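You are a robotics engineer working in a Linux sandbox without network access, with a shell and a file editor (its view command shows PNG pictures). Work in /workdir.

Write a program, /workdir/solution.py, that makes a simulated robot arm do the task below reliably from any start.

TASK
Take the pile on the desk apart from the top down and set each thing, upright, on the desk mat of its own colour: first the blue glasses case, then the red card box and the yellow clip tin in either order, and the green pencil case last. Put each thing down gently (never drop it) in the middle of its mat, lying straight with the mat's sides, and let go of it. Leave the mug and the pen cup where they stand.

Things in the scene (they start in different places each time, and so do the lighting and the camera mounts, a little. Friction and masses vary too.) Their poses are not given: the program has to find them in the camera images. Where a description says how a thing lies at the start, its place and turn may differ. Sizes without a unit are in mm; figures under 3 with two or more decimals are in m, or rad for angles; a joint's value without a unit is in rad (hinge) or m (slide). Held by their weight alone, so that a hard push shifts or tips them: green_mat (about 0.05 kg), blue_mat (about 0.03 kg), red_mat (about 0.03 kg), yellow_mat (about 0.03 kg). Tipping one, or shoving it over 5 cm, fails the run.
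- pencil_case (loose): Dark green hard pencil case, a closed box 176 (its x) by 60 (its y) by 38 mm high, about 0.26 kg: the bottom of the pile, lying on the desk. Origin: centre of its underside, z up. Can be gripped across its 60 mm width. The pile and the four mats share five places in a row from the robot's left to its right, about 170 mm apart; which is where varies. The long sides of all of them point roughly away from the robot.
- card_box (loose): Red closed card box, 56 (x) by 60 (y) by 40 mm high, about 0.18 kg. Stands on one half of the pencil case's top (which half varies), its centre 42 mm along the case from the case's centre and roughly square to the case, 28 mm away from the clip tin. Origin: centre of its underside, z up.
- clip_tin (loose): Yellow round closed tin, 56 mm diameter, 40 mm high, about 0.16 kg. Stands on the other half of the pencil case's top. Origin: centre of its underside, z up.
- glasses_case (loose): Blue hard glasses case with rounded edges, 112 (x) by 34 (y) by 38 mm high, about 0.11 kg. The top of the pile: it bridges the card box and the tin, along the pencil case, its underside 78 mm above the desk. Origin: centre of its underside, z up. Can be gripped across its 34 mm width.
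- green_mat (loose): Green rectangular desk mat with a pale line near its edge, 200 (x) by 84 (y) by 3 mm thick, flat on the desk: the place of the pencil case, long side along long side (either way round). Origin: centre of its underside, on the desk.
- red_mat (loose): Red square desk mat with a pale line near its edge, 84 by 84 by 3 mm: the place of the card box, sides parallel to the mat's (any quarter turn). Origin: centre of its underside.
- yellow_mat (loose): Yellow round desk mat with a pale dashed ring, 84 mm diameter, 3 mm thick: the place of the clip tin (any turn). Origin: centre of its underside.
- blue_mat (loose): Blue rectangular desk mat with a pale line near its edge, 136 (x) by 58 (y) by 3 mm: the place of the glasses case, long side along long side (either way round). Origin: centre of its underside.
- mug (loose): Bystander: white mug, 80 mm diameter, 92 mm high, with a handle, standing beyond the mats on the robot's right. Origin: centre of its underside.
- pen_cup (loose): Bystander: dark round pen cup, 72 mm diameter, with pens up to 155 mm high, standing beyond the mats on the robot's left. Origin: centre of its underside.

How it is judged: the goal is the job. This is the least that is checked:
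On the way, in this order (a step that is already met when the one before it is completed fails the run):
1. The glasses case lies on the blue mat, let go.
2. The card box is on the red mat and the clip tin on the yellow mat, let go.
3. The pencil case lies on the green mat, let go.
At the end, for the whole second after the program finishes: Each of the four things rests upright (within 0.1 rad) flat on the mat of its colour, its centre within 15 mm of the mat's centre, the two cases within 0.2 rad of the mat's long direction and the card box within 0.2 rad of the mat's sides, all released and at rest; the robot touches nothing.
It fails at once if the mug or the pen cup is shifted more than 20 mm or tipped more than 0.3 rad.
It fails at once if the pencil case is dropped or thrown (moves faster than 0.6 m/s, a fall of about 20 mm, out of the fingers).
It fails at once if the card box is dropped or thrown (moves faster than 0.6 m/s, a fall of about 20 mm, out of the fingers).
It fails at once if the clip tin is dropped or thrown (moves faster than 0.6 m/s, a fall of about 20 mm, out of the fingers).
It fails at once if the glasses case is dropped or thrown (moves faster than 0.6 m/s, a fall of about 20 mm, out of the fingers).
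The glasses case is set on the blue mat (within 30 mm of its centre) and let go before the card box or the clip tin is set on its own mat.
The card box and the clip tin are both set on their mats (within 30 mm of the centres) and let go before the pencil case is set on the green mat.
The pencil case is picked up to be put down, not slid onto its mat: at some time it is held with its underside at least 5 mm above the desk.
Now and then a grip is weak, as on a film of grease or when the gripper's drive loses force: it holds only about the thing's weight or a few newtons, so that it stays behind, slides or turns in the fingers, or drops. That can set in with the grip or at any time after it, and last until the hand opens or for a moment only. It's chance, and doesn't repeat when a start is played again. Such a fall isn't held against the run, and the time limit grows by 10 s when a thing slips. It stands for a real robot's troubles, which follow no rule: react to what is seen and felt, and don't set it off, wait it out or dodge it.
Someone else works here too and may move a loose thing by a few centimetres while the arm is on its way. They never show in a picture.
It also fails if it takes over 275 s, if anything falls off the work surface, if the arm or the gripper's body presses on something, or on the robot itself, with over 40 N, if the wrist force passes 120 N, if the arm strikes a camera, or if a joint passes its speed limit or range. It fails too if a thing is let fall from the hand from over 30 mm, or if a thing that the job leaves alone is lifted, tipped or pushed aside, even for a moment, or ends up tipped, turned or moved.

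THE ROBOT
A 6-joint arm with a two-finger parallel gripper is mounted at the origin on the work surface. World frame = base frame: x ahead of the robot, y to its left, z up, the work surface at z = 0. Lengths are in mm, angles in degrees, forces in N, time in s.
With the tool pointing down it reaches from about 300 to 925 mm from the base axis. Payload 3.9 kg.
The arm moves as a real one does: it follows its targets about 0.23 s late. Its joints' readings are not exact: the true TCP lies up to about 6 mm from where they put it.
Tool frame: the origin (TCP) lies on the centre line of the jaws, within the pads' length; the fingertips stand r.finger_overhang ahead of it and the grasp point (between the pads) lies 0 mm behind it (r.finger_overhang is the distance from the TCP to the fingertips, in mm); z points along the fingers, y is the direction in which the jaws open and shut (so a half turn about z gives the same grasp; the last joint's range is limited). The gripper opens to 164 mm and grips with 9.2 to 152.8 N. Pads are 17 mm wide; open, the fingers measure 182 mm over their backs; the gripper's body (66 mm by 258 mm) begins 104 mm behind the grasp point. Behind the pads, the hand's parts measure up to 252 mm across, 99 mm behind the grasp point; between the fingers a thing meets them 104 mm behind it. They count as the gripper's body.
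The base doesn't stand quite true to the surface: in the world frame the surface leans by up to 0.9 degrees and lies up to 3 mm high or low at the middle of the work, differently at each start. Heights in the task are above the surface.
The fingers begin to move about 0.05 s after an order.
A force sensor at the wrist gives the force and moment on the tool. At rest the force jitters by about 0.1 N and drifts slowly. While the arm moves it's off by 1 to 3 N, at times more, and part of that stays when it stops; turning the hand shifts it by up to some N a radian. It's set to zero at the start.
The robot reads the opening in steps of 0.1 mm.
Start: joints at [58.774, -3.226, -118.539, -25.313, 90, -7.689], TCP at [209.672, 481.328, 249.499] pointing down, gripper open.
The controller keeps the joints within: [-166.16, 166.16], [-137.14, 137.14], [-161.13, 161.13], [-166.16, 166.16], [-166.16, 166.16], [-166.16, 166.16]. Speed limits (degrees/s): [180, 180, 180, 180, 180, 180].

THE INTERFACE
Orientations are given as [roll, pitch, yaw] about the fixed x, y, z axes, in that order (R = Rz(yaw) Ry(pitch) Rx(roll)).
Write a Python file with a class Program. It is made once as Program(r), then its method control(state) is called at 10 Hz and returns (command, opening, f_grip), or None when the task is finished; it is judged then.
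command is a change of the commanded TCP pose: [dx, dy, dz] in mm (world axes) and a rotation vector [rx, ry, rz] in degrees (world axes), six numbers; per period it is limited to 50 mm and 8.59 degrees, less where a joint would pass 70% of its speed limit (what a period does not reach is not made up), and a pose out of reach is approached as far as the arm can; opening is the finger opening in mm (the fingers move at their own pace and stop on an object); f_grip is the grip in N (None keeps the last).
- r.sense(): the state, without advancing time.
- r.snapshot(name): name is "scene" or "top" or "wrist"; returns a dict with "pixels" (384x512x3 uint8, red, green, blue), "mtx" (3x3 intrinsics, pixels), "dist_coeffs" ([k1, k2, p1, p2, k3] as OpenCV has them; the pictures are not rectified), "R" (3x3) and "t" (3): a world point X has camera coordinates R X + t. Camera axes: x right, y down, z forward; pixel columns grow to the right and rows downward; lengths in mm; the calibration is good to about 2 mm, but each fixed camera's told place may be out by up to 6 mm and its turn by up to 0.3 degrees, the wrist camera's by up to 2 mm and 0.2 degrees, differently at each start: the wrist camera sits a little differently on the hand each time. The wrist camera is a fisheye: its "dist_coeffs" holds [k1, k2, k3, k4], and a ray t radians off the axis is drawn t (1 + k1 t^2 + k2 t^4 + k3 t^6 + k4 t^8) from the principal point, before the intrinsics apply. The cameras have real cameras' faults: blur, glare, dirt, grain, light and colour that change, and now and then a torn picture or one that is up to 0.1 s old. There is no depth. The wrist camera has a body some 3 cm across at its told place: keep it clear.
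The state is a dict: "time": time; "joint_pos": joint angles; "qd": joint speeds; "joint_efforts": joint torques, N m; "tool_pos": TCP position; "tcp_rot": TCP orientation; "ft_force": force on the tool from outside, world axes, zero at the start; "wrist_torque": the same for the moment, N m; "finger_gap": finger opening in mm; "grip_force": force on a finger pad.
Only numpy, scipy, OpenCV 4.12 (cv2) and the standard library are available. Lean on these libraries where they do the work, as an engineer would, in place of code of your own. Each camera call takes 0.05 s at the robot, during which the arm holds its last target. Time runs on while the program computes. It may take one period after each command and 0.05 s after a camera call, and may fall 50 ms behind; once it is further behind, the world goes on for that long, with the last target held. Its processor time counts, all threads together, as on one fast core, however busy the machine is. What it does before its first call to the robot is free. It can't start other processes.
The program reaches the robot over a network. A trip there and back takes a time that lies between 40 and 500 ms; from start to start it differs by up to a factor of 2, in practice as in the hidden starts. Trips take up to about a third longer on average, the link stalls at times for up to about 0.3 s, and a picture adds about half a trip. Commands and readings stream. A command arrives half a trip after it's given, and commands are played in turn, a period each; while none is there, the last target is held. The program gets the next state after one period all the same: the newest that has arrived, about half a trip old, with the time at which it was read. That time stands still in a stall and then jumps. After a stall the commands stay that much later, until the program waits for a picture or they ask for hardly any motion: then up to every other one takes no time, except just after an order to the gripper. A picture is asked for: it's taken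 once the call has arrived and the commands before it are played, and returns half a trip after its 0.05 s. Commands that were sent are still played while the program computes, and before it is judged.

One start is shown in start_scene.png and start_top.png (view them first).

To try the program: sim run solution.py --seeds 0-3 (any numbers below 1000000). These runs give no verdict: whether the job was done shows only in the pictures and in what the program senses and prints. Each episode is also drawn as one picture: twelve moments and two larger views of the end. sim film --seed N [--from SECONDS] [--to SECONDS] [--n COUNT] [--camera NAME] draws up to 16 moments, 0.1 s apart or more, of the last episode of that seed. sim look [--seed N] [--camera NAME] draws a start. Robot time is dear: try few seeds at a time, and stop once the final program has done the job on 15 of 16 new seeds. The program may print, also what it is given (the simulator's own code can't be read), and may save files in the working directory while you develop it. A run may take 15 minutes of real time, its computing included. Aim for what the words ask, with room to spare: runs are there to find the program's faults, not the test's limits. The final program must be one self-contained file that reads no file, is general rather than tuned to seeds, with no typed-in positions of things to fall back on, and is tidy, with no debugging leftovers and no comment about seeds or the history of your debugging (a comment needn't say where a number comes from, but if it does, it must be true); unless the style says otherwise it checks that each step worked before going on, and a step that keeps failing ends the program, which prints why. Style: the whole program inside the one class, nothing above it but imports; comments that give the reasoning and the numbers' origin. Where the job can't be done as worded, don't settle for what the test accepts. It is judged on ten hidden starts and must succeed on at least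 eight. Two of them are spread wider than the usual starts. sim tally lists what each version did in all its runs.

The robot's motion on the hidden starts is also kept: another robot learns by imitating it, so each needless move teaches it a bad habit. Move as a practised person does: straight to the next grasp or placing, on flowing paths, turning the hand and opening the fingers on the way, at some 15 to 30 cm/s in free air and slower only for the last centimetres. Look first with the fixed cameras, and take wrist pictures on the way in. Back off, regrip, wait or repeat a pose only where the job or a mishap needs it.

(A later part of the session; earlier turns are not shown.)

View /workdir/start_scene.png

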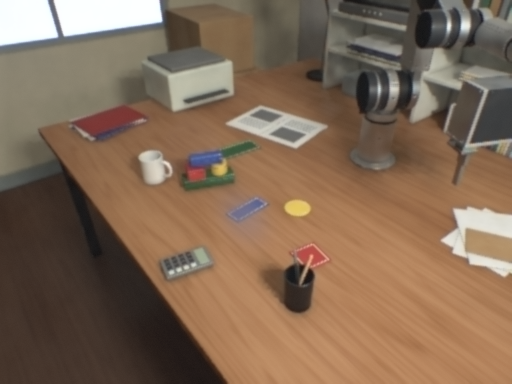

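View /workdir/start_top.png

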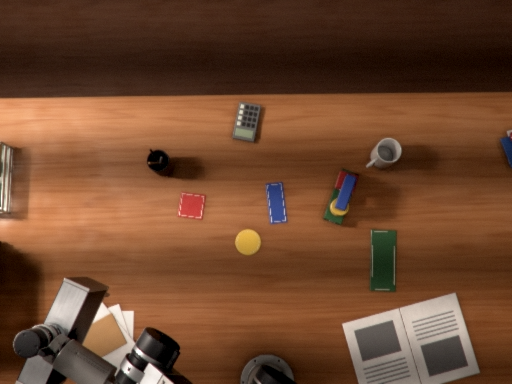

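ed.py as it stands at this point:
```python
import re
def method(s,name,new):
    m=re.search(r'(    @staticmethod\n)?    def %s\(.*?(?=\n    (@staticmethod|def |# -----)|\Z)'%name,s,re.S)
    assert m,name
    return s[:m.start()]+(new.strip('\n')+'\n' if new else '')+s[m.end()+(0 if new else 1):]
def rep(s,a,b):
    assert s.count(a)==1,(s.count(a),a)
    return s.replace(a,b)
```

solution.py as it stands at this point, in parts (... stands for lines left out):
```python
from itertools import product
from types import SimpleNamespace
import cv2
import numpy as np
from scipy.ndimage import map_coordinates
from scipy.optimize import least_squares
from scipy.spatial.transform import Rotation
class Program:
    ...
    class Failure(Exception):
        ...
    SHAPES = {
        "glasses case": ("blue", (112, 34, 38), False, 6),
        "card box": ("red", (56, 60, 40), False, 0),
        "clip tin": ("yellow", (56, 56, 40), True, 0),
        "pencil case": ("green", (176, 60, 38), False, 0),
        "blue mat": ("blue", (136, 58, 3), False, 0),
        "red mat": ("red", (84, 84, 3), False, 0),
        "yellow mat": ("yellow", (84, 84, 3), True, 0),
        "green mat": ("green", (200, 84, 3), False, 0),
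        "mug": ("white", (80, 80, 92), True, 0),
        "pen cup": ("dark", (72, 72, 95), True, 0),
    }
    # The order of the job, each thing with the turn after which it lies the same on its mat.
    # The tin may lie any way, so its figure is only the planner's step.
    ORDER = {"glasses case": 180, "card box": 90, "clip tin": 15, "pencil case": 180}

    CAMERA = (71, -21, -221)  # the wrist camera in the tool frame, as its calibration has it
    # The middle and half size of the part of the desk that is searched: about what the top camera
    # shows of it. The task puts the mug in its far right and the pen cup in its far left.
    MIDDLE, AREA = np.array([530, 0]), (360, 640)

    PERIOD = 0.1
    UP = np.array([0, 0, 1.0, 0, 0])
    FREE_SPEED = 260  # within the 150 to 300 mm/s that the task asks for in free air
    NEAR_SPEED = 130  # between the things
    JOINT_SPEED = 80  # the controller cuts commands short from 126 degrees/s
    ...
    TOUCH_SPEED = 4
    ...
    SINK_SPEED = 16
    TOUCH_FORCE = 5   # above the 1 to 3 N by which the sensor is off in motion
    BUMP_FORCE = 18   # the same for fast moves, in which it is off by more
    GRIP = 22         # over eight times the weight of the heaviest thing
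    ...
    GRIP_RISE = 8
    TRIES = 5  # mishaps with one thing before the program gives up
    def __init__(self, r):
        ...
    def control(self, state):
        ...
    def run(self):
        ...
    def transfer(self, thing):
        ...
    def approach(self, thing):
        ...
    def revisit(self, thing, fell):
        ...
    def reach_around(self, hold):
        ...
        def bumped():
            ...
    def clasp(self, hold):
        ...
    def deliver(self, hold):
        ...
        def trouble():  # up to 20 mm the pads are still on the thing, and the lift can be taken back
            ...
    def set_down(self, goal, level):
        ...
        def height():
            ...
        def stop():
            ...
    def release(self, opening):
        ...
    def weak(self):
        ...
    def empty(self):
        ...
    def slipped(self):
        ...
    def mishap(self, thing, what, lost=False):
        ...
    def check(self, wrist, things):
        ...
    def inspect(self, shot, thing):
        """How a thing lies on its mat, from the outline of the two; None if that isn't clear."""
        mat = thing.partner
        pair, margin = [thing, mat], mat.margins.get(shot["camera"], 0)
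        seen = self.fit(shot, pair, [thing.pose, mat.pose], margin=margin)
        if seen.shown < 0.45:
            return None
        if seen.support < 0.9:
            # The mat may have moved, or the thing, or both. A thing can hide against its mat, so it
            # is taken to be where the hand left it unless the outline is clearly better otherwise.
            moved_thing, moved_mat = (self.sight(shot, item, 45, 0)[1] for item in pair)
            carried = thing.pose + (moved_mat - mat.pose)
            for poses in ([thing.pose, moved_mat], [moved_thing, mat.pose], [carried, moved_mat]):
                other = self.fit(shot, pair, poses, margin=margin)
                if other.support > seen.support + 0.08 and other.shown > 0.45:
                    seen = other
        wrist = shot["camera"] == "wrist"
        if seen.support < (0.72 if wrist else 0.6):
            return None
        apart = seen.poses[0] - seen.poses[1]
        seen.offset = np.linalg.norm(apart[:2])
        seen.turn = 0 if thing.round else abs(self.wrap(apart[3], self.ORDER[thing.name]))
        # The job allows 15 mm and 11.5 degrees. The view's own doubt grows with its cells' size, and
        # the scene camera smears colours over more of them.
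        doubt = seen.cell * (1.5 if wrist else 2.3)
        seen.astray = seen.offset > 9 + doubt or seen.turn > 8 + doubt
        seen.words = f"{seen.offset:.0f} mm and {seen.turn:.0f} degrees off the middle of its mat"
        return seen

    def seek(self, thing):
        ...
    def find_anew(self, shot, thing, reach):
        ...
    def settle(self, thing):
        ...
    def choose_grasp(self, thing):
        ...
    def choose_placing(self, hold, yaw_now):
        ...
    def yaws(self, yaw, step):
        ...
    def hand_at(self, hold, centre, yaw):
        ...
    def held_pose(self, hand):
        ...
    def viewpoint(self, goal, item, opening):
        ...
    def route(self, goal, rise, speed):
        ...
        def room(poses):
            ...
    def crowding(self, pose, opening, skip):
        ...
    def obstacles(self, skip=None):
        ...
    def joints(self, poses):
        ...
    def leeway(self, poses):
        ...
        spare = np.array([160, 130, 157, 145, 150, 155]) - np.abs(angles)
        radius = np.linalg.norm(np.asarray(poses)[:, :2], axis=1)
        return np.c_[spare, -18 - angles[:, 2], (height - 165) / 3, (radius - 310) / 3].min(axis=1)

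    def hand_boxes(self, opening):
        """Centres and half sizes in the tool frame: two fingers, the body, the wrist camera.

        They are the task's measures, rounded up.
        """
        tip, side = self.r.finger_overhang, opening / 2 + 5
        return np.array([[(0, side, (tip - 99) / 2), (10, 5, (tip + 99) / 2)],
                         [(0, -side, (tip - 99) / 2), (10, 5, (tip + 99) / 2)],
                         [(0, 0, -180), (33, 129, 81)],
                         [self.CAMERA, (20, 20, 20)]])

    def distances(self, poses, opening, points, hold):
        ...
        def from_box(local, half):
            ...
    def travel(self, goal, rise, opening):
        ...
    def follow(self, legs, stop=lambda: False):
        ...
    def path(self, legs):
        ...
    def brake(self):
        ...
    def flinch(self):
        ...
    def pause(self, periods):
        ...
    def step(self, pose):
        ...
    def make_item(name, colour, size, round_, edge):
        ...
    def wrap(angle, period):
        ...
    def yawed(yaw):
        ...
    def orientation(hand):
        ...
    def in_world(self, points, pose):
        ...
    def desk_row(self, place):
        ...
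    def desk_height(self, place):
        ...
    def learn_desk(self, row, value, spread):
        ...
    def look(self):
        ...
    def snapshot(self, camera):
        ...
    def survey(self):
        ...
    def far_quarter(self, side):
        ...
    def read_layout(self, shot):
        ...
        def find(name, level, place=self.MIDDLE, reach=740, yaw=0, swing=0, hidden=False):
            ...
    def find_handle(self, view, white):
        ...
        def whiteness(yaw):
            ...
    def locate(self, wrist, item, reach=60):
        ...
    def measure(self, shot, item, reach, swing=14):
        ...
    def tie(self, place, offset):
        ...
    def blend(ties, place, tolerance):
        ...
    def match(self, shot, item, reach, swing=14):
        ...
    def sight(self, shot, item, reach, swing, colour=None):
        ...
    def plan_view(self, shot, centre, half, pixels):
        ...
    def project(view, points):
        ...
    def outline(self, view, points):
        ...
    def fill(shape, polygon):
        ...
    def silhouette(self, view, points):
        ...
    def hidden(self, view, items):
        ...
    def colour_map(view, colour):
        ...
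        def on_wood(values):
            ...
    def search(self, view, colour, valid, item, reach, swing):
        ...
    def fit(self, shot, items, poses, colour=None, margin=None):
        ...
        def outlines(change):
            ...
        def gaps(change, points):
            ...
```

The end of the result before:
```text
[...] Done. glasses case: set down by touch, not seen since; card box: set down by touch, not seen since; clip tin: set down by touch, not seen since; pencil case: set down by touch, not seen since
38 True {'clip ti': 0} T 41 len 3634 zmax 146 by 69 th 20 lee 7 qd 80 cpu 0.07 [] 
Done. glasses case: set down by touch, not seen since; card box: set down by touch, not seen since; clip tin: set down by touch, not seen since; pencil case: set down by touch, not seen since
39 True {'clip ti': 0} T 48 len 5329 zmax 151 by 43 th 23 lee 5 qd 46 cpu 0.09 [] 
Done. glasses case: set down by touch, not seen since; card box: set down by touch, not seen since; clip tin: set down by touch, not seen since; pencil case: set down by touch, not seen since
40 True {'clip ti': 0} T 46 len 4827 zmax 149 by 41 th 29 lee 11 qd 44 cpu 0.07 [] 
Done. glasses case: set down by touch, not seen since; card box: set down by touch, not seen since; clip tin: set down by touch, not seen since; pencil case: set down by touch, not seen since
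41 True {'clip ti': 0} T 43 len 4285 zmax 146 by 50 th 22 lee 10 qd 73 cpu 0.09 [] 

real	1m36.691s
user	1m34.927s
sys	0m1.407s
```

```bash
cd /workdir && python3 - <<'EOF'
from ed import *
s=open('solution.py').read()
s=rep(s,"        They are the task's measures, rounded up.\n","        Their widths are the task's, rounded up.\n")
open('solution.py','w').write(s)
import pickle,glob,numpy as np
f=sorted(glob.glob('d/r_*.pkl'))[0]
d=pickle.load(open(f,'rb'))
print(type(d), d.keys() if hasattr(d,'keys') else len(d))
EOF
cat wrap.txt | head -60
```

```text
<class 'dict'> dict_keys(['log', 'shots', 'calls', 'end'])


import pickle as _pk, time as _tm
_Base = Program
DROP=INJ
class Program(_Base):
    def __init__(s, r):
        super().__init__(r); s.log=[]; s.shots=[]; s.calls=[]; s.ev=[]
    def say(s,*a):
        s.ev.append('%.1f '%s.state['time']+' '.join(np.array2string(x,precision=1,suppress_small=True) if isinstance(x,np.ndarray) else '%.2f'%x if isinstance(x,float) else str(x) for x in a))
    def snapshot(s,c):
        p=super().snapshot(c); p['i']=len(s.shots)
        s.shots.append(dict(shot=p,state=s.state,hand=s.hand.copy())); return p
    def dump(s):
        import copy
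        return _pk.dumps((s.items,s.hold,s.hand,s.state,s.desk,s.top_ties,s.scene_ties))
    def match(s,shot,item,reach,swing=14):
        s.calls.append(('match',shot['i'],item.name,reach,swing,s.dump()))
        m=super().match(shot,item,reach,swing)
        if len(s.log)>1 and reach>30 and (not m.good or shot['camera']!='wrist' or np.linalg.norm(m.pose[:2]-item.pose[:2])>12 or m.support<.7): s.say('match',shot['camera'],item.name,m.good,float(m.support),float(m.spread),m.pose-item.pose)
        return m
    def inspect(s,shot,th):
        s.calls.append(('check',shot['i'],th.name,None,None,s.dump()))
        m=super().inspect(shot,th)
        s.say('CK',shot['camera'],th.name[:4],*(['-'] if not m else ['s%.2f'%m.support,'off %.0f t%.0f'%(m.offset,m.turn)]))
        return m
    def reach_around(s,h):
        if h.pitch or h.slide or h.cost>2 or h.opening-h.width<50: s.say('grasp',h.thing.name,h.grasp,h.slide,float(h.opening),float(h.cost))
        return (yield from super().reach_around(h))
    def locate(s,w,it,reach=60):
        ok=super().locate(w,it,reach); d=s.__dict__.setdefault('bi',set())
        if DROP=='bias' and it.size[2]<10 and it.name not in d:
            a=np.random.default_rng(len(s.log)).uniform(0,6.28); d.add(it.name); it.surveyed=None; it.pose=it.pose+[22*np.cos(a),22*np.sin(a),0,0]; s.say('BIAS',it.name,22*np.array([np.cos(a),np.sin(a)]))
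        return ok
    def learn_desk(s,row,v,sp):
        s.say('touch',float(v-row@s.desk)); super().learn_desk(row,v,sp)
    def control(s,st):
        s.log.append((dict(st),s.hand,s.opening,s.hold and s.hold.thing.name))
        try: out=super().control(st)
        except Exception:
            import traceback; traceback.print_exc(); print(traceback.format_exc()); out=None
        if out is not None and isinstance(DROP,list):
            d=s.__dict__.setdefault('dr',{'done':set(),'n':0,'rng':np.random.default_rng(int(abs(s.shots[0]['shot']['t'][0]*1000)))})
            if s.hold and s.hold.thing.name not in d['done']:
                th=s.hold.thing; lim=d.setdefault(th.name,d['rng'].choice(DROP)); dist=np.linalg.norm(s.hand[:2]-th.partner.pose[:2]); tot=np.linalg.norm(s.hold.grasp[:2]-th.partner.pose[:2])
                if dist<lim*tot+3: d['done'].add(th.name); d['n']=2; d['w']=s.hold.width; s.say('INJECT',th.name,s.hand)
            if d['n']: d['n']-=1; out=(out[0],d['w']+3,out[2])
        if out is None:
            tag='%d'%abs(s.shots[0]['shot']['t'][0]*1000)
            print(tag,' | '.join(s.ev)); print('ties',np.round([o for _,o in s.top_ties]).tolist())
            _pk.dump(dict(log=s.log,shots=s.shots,calls=s.calls,end=s.dump()),open('/workdir/d/r_%s.pkl'%tag,'wb'))
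        return out
```

```bash
cd /workdir && python3 - <<'EOF'
import pickle,glob,numpy as np
for f in sorted(glob.glob('d/r_*.pkl'))[:3]:
    d=pickle.load(open(f,'rb')); s=d['shots'][0]['shot']
    K,R,t=s['mtx'],s['R'],s['t']; e=-R.T@t
    for u,v in ((0,0),(511,0),(0,383),(511,383)):
        r=R.T@np.linalg.inv(K)@[u,v,1]; print((e-r*e[2]/r[2])[:2].round(),end=' ')
    print()
EOF
sim run solution.py --seeds 100-103
```

```text
[1265.  917.] [1328. -861.] [ -7. 813.] [  22. -816.] 
[1297.  929.] [1323. -871.] [ 13. 831.] [  13. -785.] 
[1314.  920.] [1293. -861.] [ 23. 840.] [  14. -768.] 
seed 100: ran (56.12 s, 1.11 s of it while the program computed)
  peaks (forces smoothed over 0.04 s; joint_speed as a share of its limit): {'wrist_N': 23.43, 'joint_speed': 0.42}
  printed:
    Done. glasses case: 3 mm and 1 degrees off the middle of its mat; card box: 5 mm and 3 degrees off the middle of its mat; clip tin: 2 mm and 0 degrees off the middle of its mat; pencil case: 0 mm and 0 degrees off the middle of its mat
seed 101: ran (67.86 s, 0.9 s of it while the program computed)
  peaks (forces smoothed over 0.04 s; joint_speed as a share of its limit): {'wrist_N': 25.76, 'joint_speed': 0.26}
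  printed:
    Done. glasses case: 3 mm and 2 degrees off the middle of its mat; card box: 2 mm and 3 degrees off the middle of its mat; clip tin: 2 mm and 0 degrees off the middle of its mat; pencil case: 1 mm and 0 degrees off the middle of its mat
seed 102: ran (58.58 s, 0.47 s of it while the program computed)
  peaks (forces smoothed over 0.04 s; joint_speed as a share of its limit): {'wrist_N': 20.96, 'joint_speed': 0.28}; upsets: ['blue_mat was moved 26 mm at 6.7 s']
  printed:
    Done. glasses case: 5 mm and 0 degrees off the middle of its mat; card box: 3 mm and 0 degrees off the middle of its mat; clip tin: 1 mm and 0 degrees off the middle of its mat; pencil case: 0 mm and 0 degrees off the middle of its mat
seed 103: ran (57.37 s, 0.7 s of it while the program computed)
  peaks (forces smoothed over 0.04 s; joint_speed as a share of its limit): {'wrist_N': 29.9, 'joint_speed': 0.32}; upsets: ['blue_mat was moved 18 mm at 3.5 s']
  printed:
    Done. glasses case: 2 mm and 0 degrees off the middle of its mat; card box: 14 mm and 13 degrees off the middle of its mat; clip tin: 6 mm and 0 degrees off the middle of its mat; pencil case: 0 mm and 0 degrees off the middle of its mat
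seed 100 drawn, picture: /workdir/pics/film_25_100.png
seed 101 drawn, picture: /workdir/pics/film_25_101.png
seed 102 drawn, picture: /workdir/pics/film_25_102.png
seed 103 drawn, picture: /workdir/pics/film_25_103.png
4 run
```

View /workdir/pics/film_25_103.png

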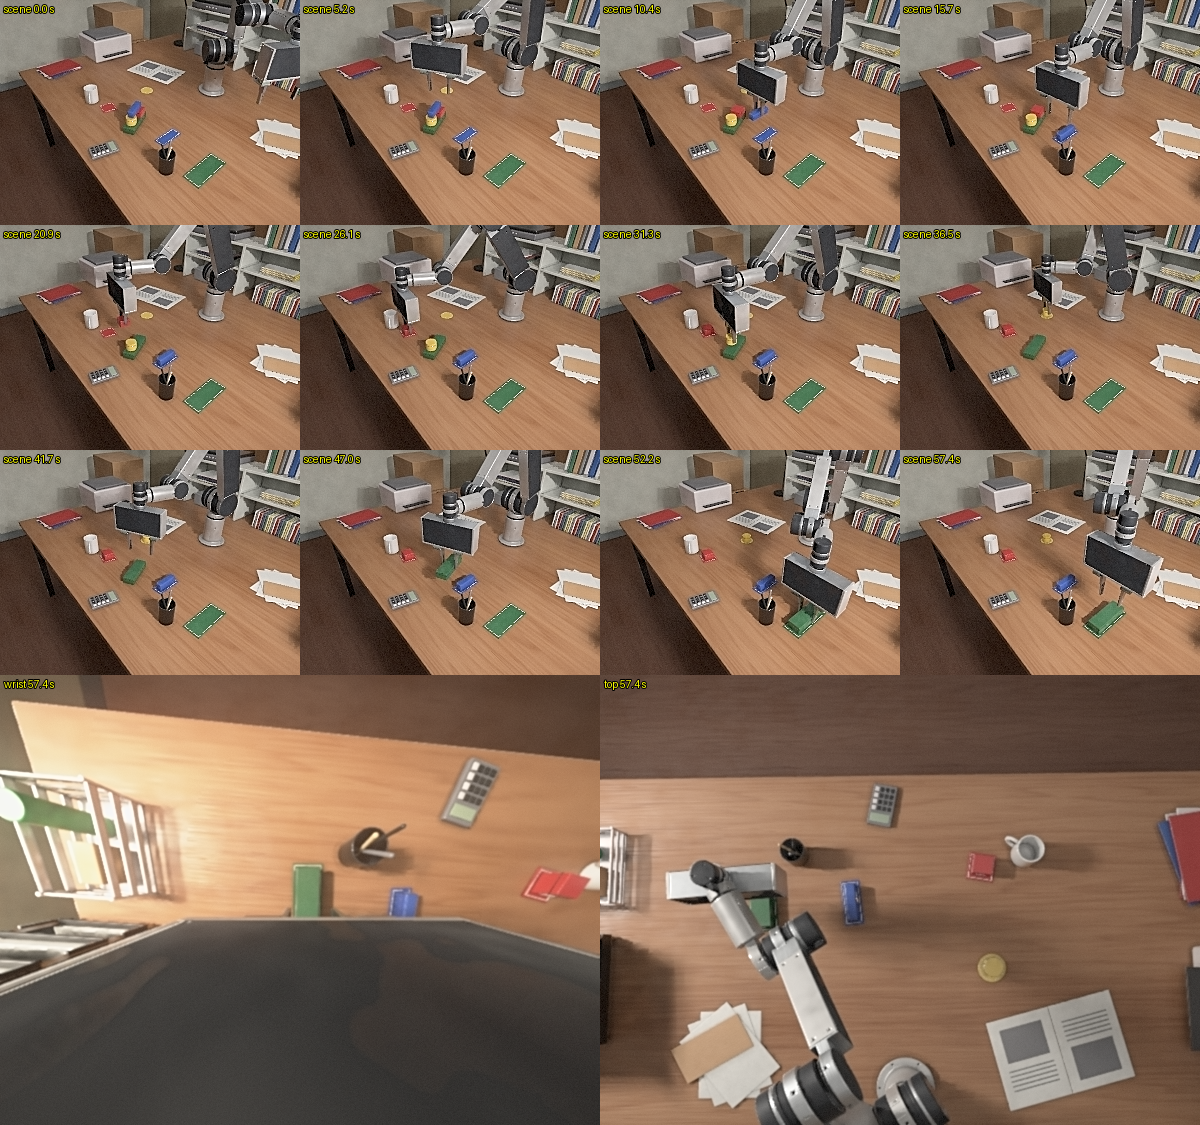

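```bash
cd /workdir && python3 - <<'EOF'
import cv2,numpy as np
im=cv2.imread('pics/film_25_103.png')
a=cv2.resize(im[830:900,945:1015],None,fx=8,fy=8,interpolation=cv2.INTER_CUBIC)
b=cv2.resize(im[850:920,520:590],None,fx=8,fy=8,interpolation=cv2.INTER_CUBIC)
cv2.imwrite('v.png',np.hstack([a,b]))
EOF
sim film --help 2>&1 | head -20
```

View /workdir/v.png

```text
usage: sim film [-h] [--seed SEED] [--from START] [--to STOP] [--n N]
                [--camera CAMERA]

options:
  -h, --help       show this help message and exit
  --seed SEED
  --from START
  --to STOP
  --n N
  --camera CAMERA
```

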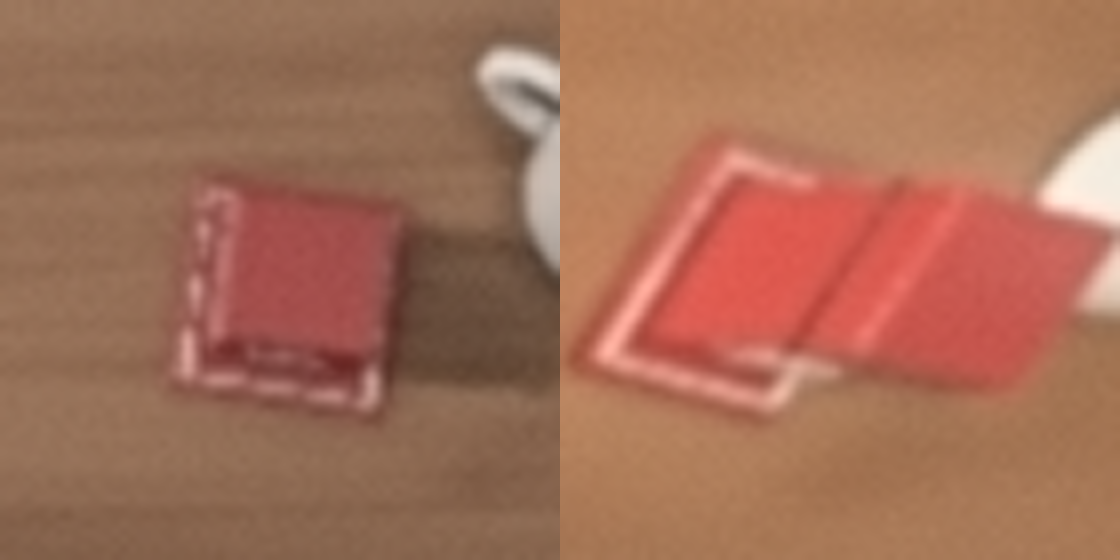

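```bash
cd /workdir && cat > ends.py <<'EOF'
import cv2,numpy as np,sys,glob,os
rows=[]
for s in sys.argv[1:]:
    f=max(glob.glob('pics/film_*_%s.png'%s),key=os.path.getmtime); im=cv2.imread(f)
    top=cv2.resize(im[790:1030,680:1130],None,fx=2,fy=2,interpolation=cv2.INTER_CUBIC)
    sc=cv2.resize(im[490:675,940:1200],(675,480),interpolation=cv2.INTER_CUBIC)
    r=np.hstack([top,sc]); cv2.putText(r,s,(5,25),0,0.9,(0,255,255),2); rows.append(r)
cv2.imwrite('v.png',np.vstack(rows))
EOF
python3 ends.py 100 101 102
```

View /workdir/v.png

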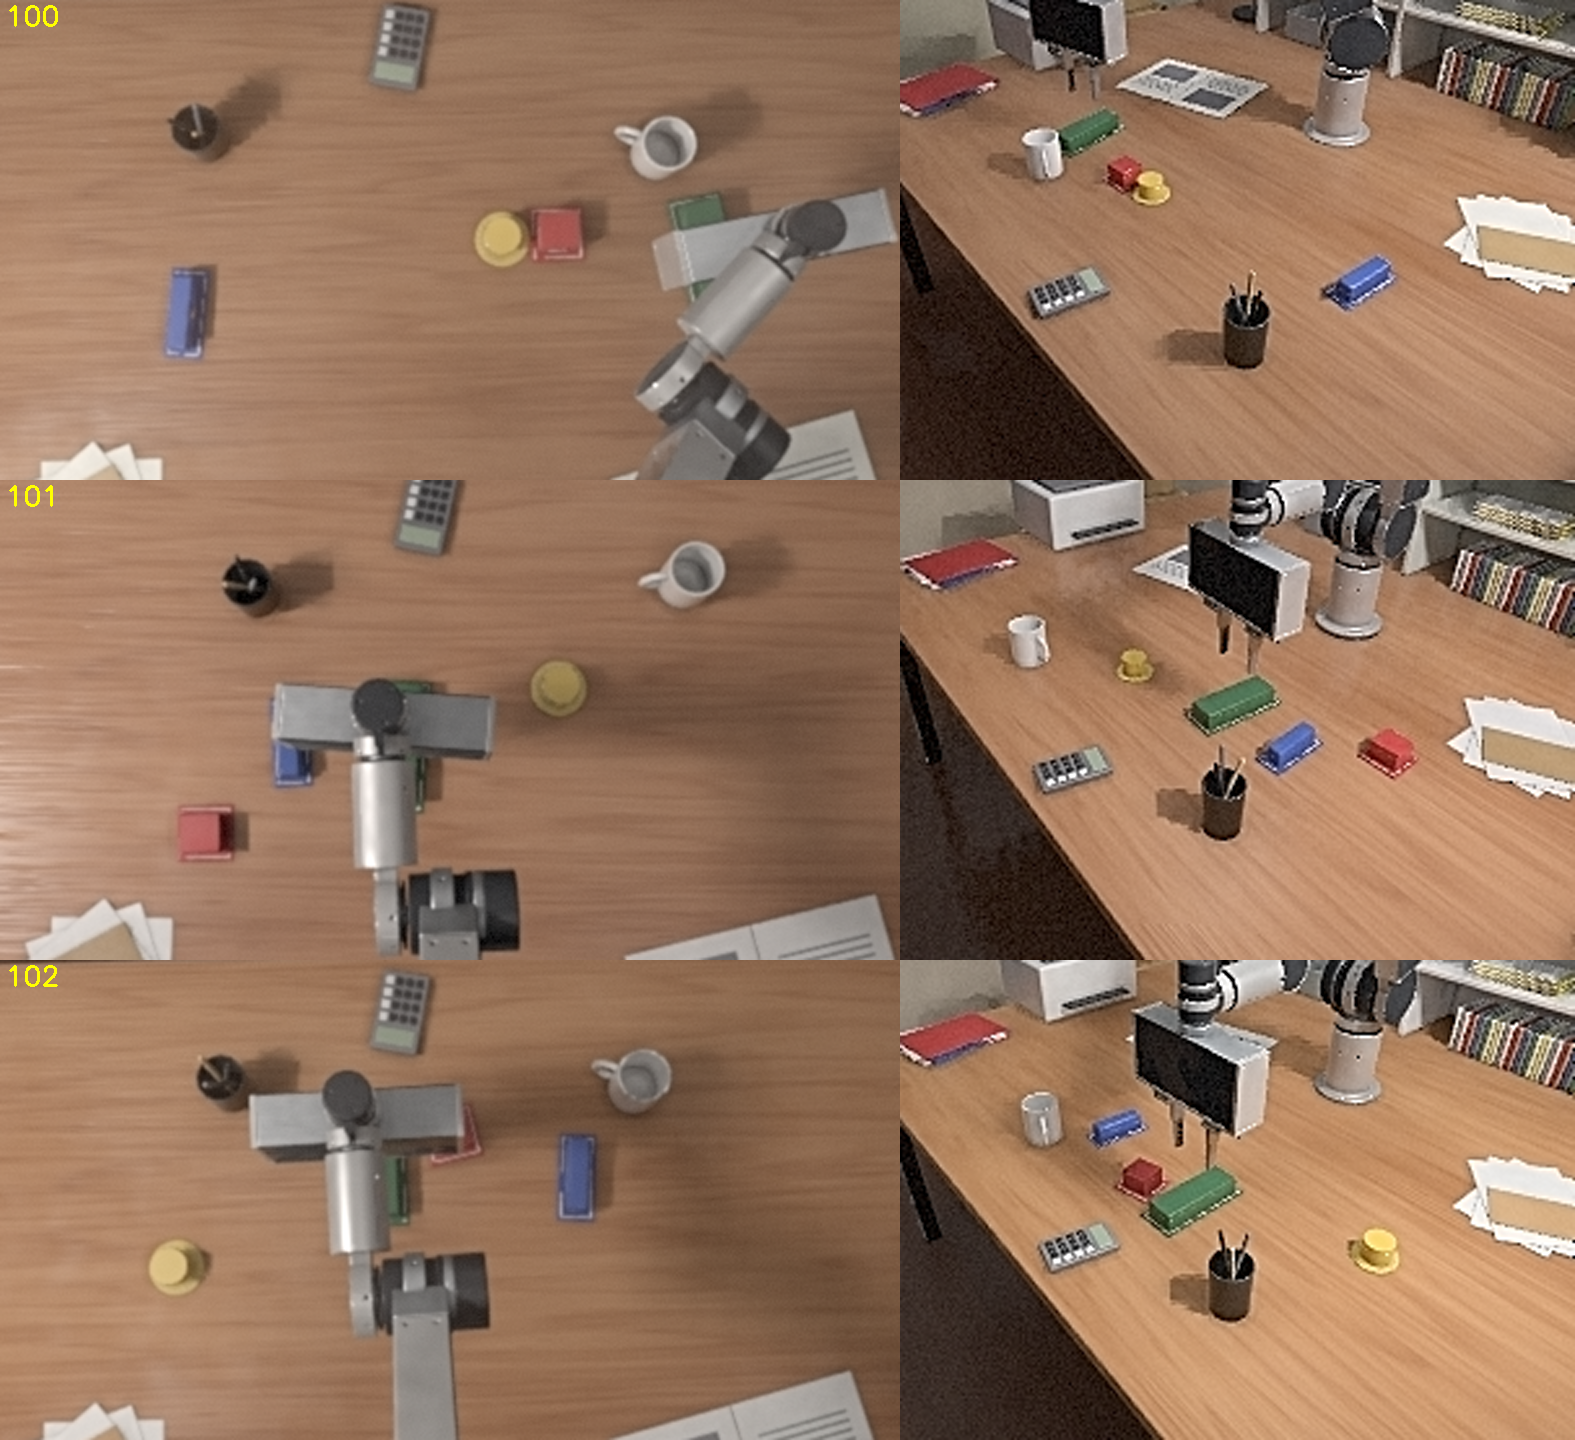

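```bash
cd /workdir && python3 - <<'EOF'
from ed import *
s=open('solution.py').read()
s=rep(s,'''    # The middle and half size of the part of the desk that is searched: about what the top camera
    # shows of it. The task puts the mug in its far right and the pen cup in its far left.
''','''    # The middle and half size of the part of the desk that is searched: the arm's reach ahead, and
    # the row of five places with room to spare. The task has the mug far right, the pen cup far left.
''')
s=rep(s,'''        seen.words = f"{seen.offset:.0f} mm and {seen.turn:.0f} degrees off the middle of its mat"
''','''        seen.words = f"{seen.offset:.0f} mm and {seen.turn:.0f} degrees off ({shot['camera']} camera)"
''')
open('solution.py','w').write(s)
EOF
grep -n -i -E "seed|debug|todo|hack|earlier|used to|previous" solution.py; sed -n 1,85p solution.py; awk 'length>110' solution.py; python3 -c "import solution"
```

```bash
cd /workdir && grep -n "#" solution.py | sed -n 20,200p | cut -c1-140
```

```text
from itertools import product
from types import SimpleNamespace

import cv2
import numpy as np
from scipy.ndimage import map_coordinates
from scipy.optimize import least_squares
from scipy.spatial.transform import Rotation


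class Program:
    """Takes the pile apart from the top down and sets each thing on the mat of its colour.

    The fixed cameras give the layout. On the way in to each grasp and each placing, one wrist
    picture gives the target relative to the hand, which removes the errors of the fixed cameras
    and of the arm and catches what somebody has moved. Things are set down by touch.

    Units are mm, degrees, N and s. An item's pose is (x, y, centre height above the desk, yaw).
    A hand pose is (x, y, z, yaw, pitch), pitch being a lean about the jaws' axis. The steps are
    generators that yield one command per period.
    """

    class Failure(Exception):
        """A step that can't be made to work."""

    # name: colour, size, round, edge radius. Sizes are the task's; the edge radius and the pen
    # cup's height are judged from pictures.
    SHAPES = {
        "glasses case": ("blue", (112, 34, 38), False, 6),
        "card box": ("red", (56, 60, 40), False, 0),
        "clip tin": ("yellow", (56, 56, 40), True, 0),
        "pencil case": ("green", (176, 60, 38), False, 0),
        "blue mat": ("blue", (136, 58, 3), False, 0),
        "red mat": ("red", (84, 84, 3), False, 0),
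        "yellow mat": ("yellow", (84, 84, 3), True, 0),
        "green mat": ("green", (200, 84, 3), False, 0),
        "mug": ("white", (80, 80, 92), True, 0),
        "pen cup": ("dark", (72, 72, 95), True, 0),
    }
    # The order of the job, each thing with the turn after which it lies the same on its mat.
    # The tin may lie any way, so its figure is only the planner's step.
    ORDER = {"glasses case": 180, "card box": 90, "clip tin": 15, "pencil case": 180}

    CAMERA = (71, -21, -221)  # the wrist camera in the tool frame, as its calibration has it
    # The middle and half size of the part of the desk that is searched: the arm's reach ahead, and
    # the row of five places with room to spare. The task has the mug far right, the pen cup far left.
    MIDDLE, AREA = np.array([530, 0]), (360, 640)

    PERIOD = 0.1
    UP = np.array([0, 0, 1.0, 0, 0])
    FREE_SPEED = 260  # within the 150 to 300 mm/s that the task asks for in free air
    NEAR_SPEED = 130  # between the things
    JOINT_SPEED = 80  # the controller cuts commands short from 126 degrees/s
    # The answer to a touch comes about 0.7 s late and the arm is about 10 N/mm stiff (both
    # measured), so touching down at 4 mm/s presses with some 30 N at most.
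    TOUCH_SPEED = 4
    # Empty jaws that shut over a fallen thing must be stopped before they press on it with 120 N.
    SINK_SPEED = 16
    TOUCH_FORCE = 5   # above the 1 to 3 N by which the sensor is off in motion
    BUMP_FORCE = 18   # the same for fast moves, in which it is off by more
    GRIP = 22         # over eight times the weight of the heaviest thing
    # The TCP grips this far above a thing's centre: the thing hangs stably, the pads lie on it
    # in full, and the fingertips stay 16 mm above what it stands on.
    GRIP_RISE = 8
    TRIES = 5  # mishaps with one thing before the program gives up

    def __init__(self, r):
        cv2.setNumThreads(1)  # the time of all threads counts, so more of them gain nothing
        self.r = r
        self.items = {name: self.make_item(name, *shape) for name, shape in self.SHAPES.items()}
        self.things = [self.items[name] for name in self.ORDER]
        self.mats = [self.items[thing.colour + " mat"] for thing in self.things]
        self.bystanders = [self.items["mug"], self.items["pen cup"]]
        for thing, mat in zip(self.things, self.mats):
            thing.partner, mat.partner = mat, thing
        # The desk as the arm's readings have it: height at the middle of the work and two slopes.
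        # The spreads follow from the task's 3 mm, 0.9 degrees and the arm's own error.
        self.desk = np.zeros(3)
        self.desk_cov = np.diag([3.5, 0.01, 0.01]) ** 2
        self.top_ties = []    # (place, arm's frame less the top camera's)
        self.scene_ties = []  # (place, top camera's frame less the scene camera's)
        self.state = self.hand = self.stride = self.target = self.opening = None
        self.grip = self.GRIP
        self.hold = None     # how the thing in the hand is held
        self.unchecked = []  # what has been set down and not looked at since
```

```text
68:        cv2.setNumThreads(1)  # the time of all threads counts, so more of them gain nothing
76:        # The desk as the arm's readings have it: height at the middle of the work and two slopes.
77:        # The spreads follow from the task's 3 mm, 0.9 degrees and the arm's own error.
80:        self.top_ties = []    # (place, arm's frame less the top camera's)
81:        self.scene_ties = []  # (place, top camera's frame less the scene camera's)
84:        self.hold = None     # how the thing in the hand is held
85:        self.unchecked = []  # what has been set down and not looked at since
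96:    # ---------------------------------------------------------------- the job
150:        # What has fallen is picked up in any case: only the jaws can tell that it is still upright.
151:        # Otherwise it stays if it is within six tenths of the 15 mm and 11.5 degrees allowed.
166:            yield from self.pause(1)  # the arm lags its targets more than the fingers do
175:        self.grip = self.GRIP + abs(hold.slide)  # 1 N more for each mm off centre, against turning
178:            for _ in range(30):  # shutting, the link and a stall take less than 3 s together
182:                opened = opened or gap > hold.width + 10  # readings are late: they may show the last grip
203:        def trouble():  # up to 20 mm the pads are still on the thing, and the lift can be taken back
211:            # The first 50 mm go straight up, so that a thing that stays behind isn't dragged along.
241:        # Only the desk's slope between the grasp and here makes the height of the touch unsure.
253:        # The last 26 mm are slow: a thing that slips there may still lie under the shutting jaws.
254:        # In a weak grip the pads slide down it with hardly any force; the creep is long enough
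255:        # for the fingertips to find the desk then.
266:        if abs(error) < 3 * spread:  # any more, and the thing has slid in the fingers
268:        # The pressure is taken off first, or the arm would spring as the jaws open.
310:            # Glare can eat away part of an outline, so a fault in a patchy one needs a second view.
316:                    # While glare blinds the wrist camera, a thing the hand has set down is a tie.
333:            # The mat may have moved, or the thing, or both. A thing can hide against its mat, so it
334:            # is taken to be where the hand left it unless the outline is clearly better otherwise.
347:        # The job allows 15 mm and 11.5 degrees. The view's own doubt grows with its cells' size, and
348:        # the scene camera smears colours over more of them.
376:            # It may have just missed an edge or just caught one. The levels of the desk and of the
377:            # pile are some 40 mm apart, a tenth of the range, which the outline's size tells.
400:    # ---------------------------------------------------------------- planning
426:            # Wide jaws forgive a wrong position; they are narrowed only to fit between things.
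478:        # The body's edge shows 19 degrees off the tool's axis; 15 leaves room for a moved item.
483:            for side in (-0.5, 0.5):  # where the rays pass the held thing's underside and top
489:        # Costs in mm of way: the way there and on, the part of the rim not seen, and lack of room.
511:        wanted = np.minimum(room([start, goal]), 22) - 2  # the ends are as tight as they are
616:    # ---------------------------------------------------------------- motion
622:        # The arm follows three periods later than the fingers do.
670:    # ---------------------------------------------------------------- geometry
688:        # The pens stand up to 155 mm high and lean out as far as the rim.
693:        if name == "mug":  # the handle, along the mug's x, as judged from pictures
698:            partner=None,   # a thing's mat, a mat's thing
699:            score=0,        # how clearly the top camera showed it
700:            surveyed=None,  # where that was, as long as nothing better is known
701:            margins={},     # per camera, by how much blur widens its outline
703:            cleared=False,  # a second, close look has borne its placing out
735:    # ---------------------------------------------------------------- looking
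745:        # The controller doesn't make up what it cuts off a command, so at rest the books are checked.
768:            if item.score < 0.45:  # washed out from the top, where a clear view scores 0.5 to 0.8
795:        # These three mats are far larger than the patches of their colours in the pile. Once
796:        # they are struck out, the pile is the one place where all four colours meet.
807:        # Little of the tin shows, but it stands 84 mm from the box along the pencil case.
837:        for mat in self.mats:  # more ties, until a second one can bear out the first
850:            return True  # it hasn't moved, and the first pictures, with no arm in them, were better
853:        # Only what the top camera saw in full makes a tie: the mats and the top of the pile.
896:                needed = 0.4  # it only has to confirm what is known
934:        # In wrist pictures the hand's body covers all below about row 215, and the sides are dark.
988:        # Glare lays a white veil over all; it is taken off, judged by the weakest channel.
1005:            value = 2 * g - r - b  # green has this too, but no red
1008:            red = view.rgb[..., 0]  # a bluish flare lifts this channel least
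1020:        # A cell's step moves the item a little less than a cell if it is above the view's plane.
1041:                means.append(total / np.maximum(seen, 0.2))  # a fifth of it must show to score fully
1059:        # Closing fills the pale line inside a mat's edge.
1061:        noise = 0.6 if wrist else 0.8  # cells
1063:        # The priors say how far each unknown may stray. Only the wrist camera is near enough to tell
1064:        # a height, and the scene camera sees a mat too flatly to tell its yaw.
1097:            fall = profile[:, :-6] - profile[:, 6:]  # over three cells, from inside to outside
1105:            # Neighbouring edge points share their errors, so each counts a quarter. The arcsinh
1106:            # keeps stray ones from pulling.
```

```bash
cd /workdir && grep -n overhang fake.py probe*.py | head -3; sed -i 's/presses with some 30 N at most\./presses with some 30 N./' solution.py && md5sum solution.py && sim run solution.py --seeds 104-107
```

```text
probe.py:5:        print([a for a in dir(r) if not a.startswith('_')], r.finger_overhang)
89a6789a2de9db9cb89400ad2718a6da  solution.py
seed 104: ran (58.93 s, 1.06 s of it while the program computed)
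  peaks (forces smoothed over 0.04 s; joint_speed as a share of its limit): {'wrist_N': 44.4, 'joint_speed': 0.29}
  printed:
    Done. glasses case: 6 mm and 1 degrees off (wrist camera); card box: 8 mm and 8 degrees off (scene camera); clip tin: 0 mm and 0 degrees off (scene camera); pencil case: 5 mm and 2 degrees off (scene camera)
seed 105: ran (61.77 s, 1.03 s of it while the program computed)
  peaks (forces smoothed over 0.04 s; joint_speed as a share of its limit): {'wrist_N': 29.3, 'joint_speed': 0.23}; upsets: ['blue_mat was moved 29 mm at 10.1 s']
  printed:
    Done. glasses case: 18 mm and 4 degrees off (wrist camera); card box: 6 mm and 3 degrees off (scene camera); clip tin: 3 mm and 0 degrees off (scene camera); pencil case: 2 mm and 0 degrees off (wrist camera)
seed 106: ran (59.16 s, 0.9 s of it while the program computed)
  peaks (forces smoothed over 0.04 s; joint_speed as a share of its limit): {'wrist_N': 21.2, 'joint_speed': 0.42}
  printed:
    Done. glasses case: 3 mm and 1 degrees off (scene camera); card box: 5 mm and 2 degrees off (scene camera); clip tin: 2 mm and 0 degrees off (scene camera); pencil case: 1 mm and 0 degrees off (wrist camera)
seed 107: ran (63.3 s, 0.56 s of it while the program computed)
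  peaks (forces smoothed over 0.04 s; joint_speed as a share of its limit): {'wrist_N': 27.61, 'joint_speed': 0.25}
  printed:
    Done. glasses case: 2 mm and 1 degrees off (wrist camera); card box: 6 mm and 2 degrees off (scene camera); clip tin: 1 mm and 0 degrees off (wrist camera); pencil case: 0 mm and 0 degrees off (wrist camera)
seed 104 drawn, picture: /workdir/pics/film_29_104.png
seed 105 drawn, picture: /workdir/pics/film_29_105.png
seed 106 drawn, picture: /workdir/pics/film_29_106.png
seed 107 drawn, picture: /workdir/pics/film_29_107.png
4 run
```

View /workdir/pics/film_29_105.png

```bash
cd /workdir && sim film --seed 105 --from 9 --to 16.5 --n 16 --camera wrist
```

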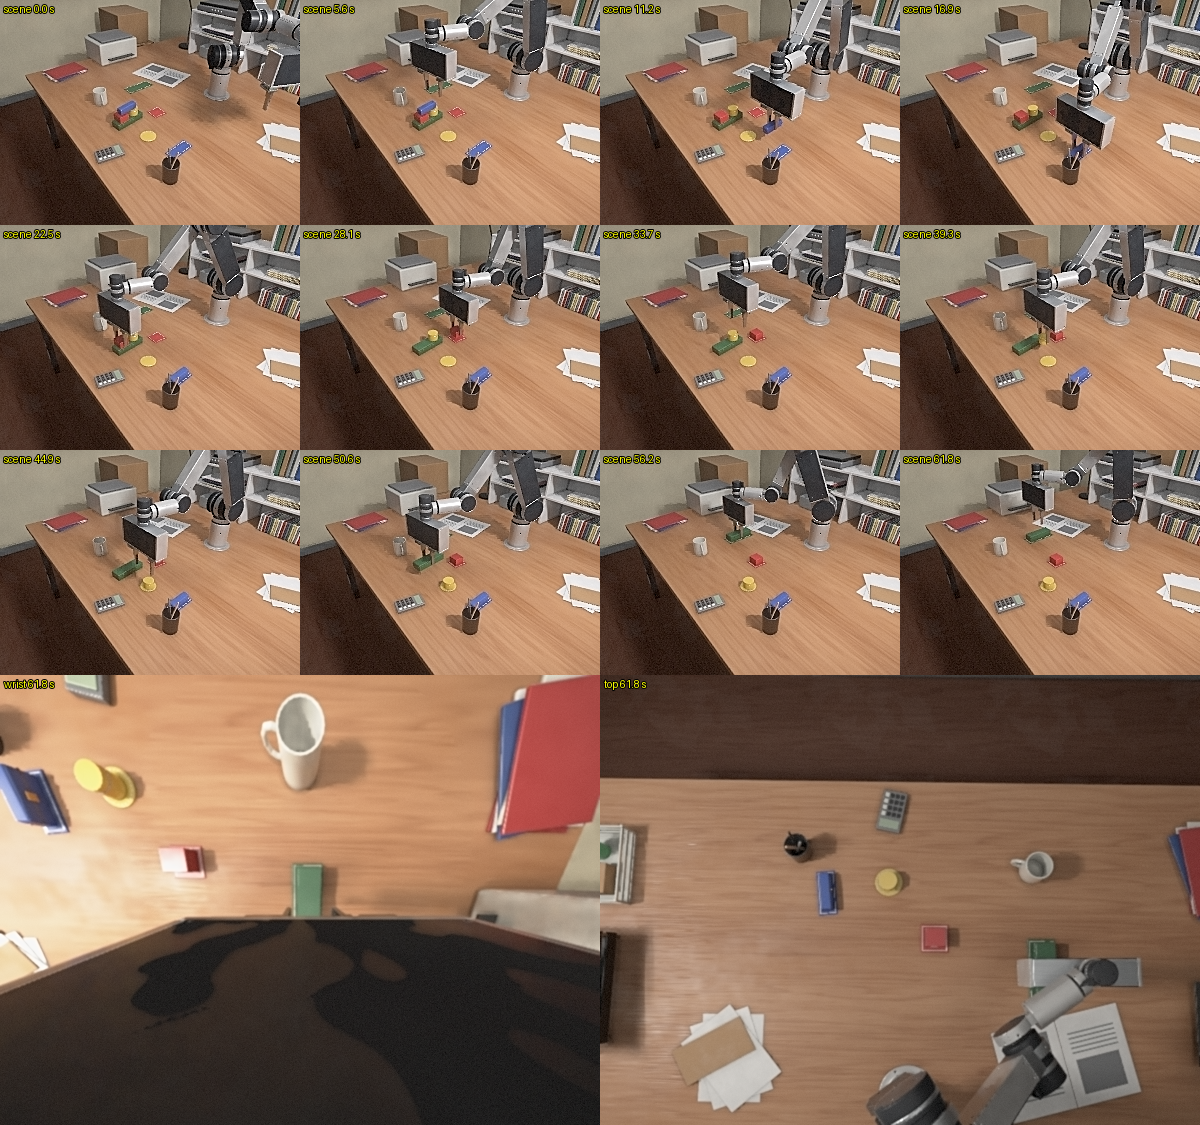

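```text
picture: /workdir/pics/part_2_105.png
```

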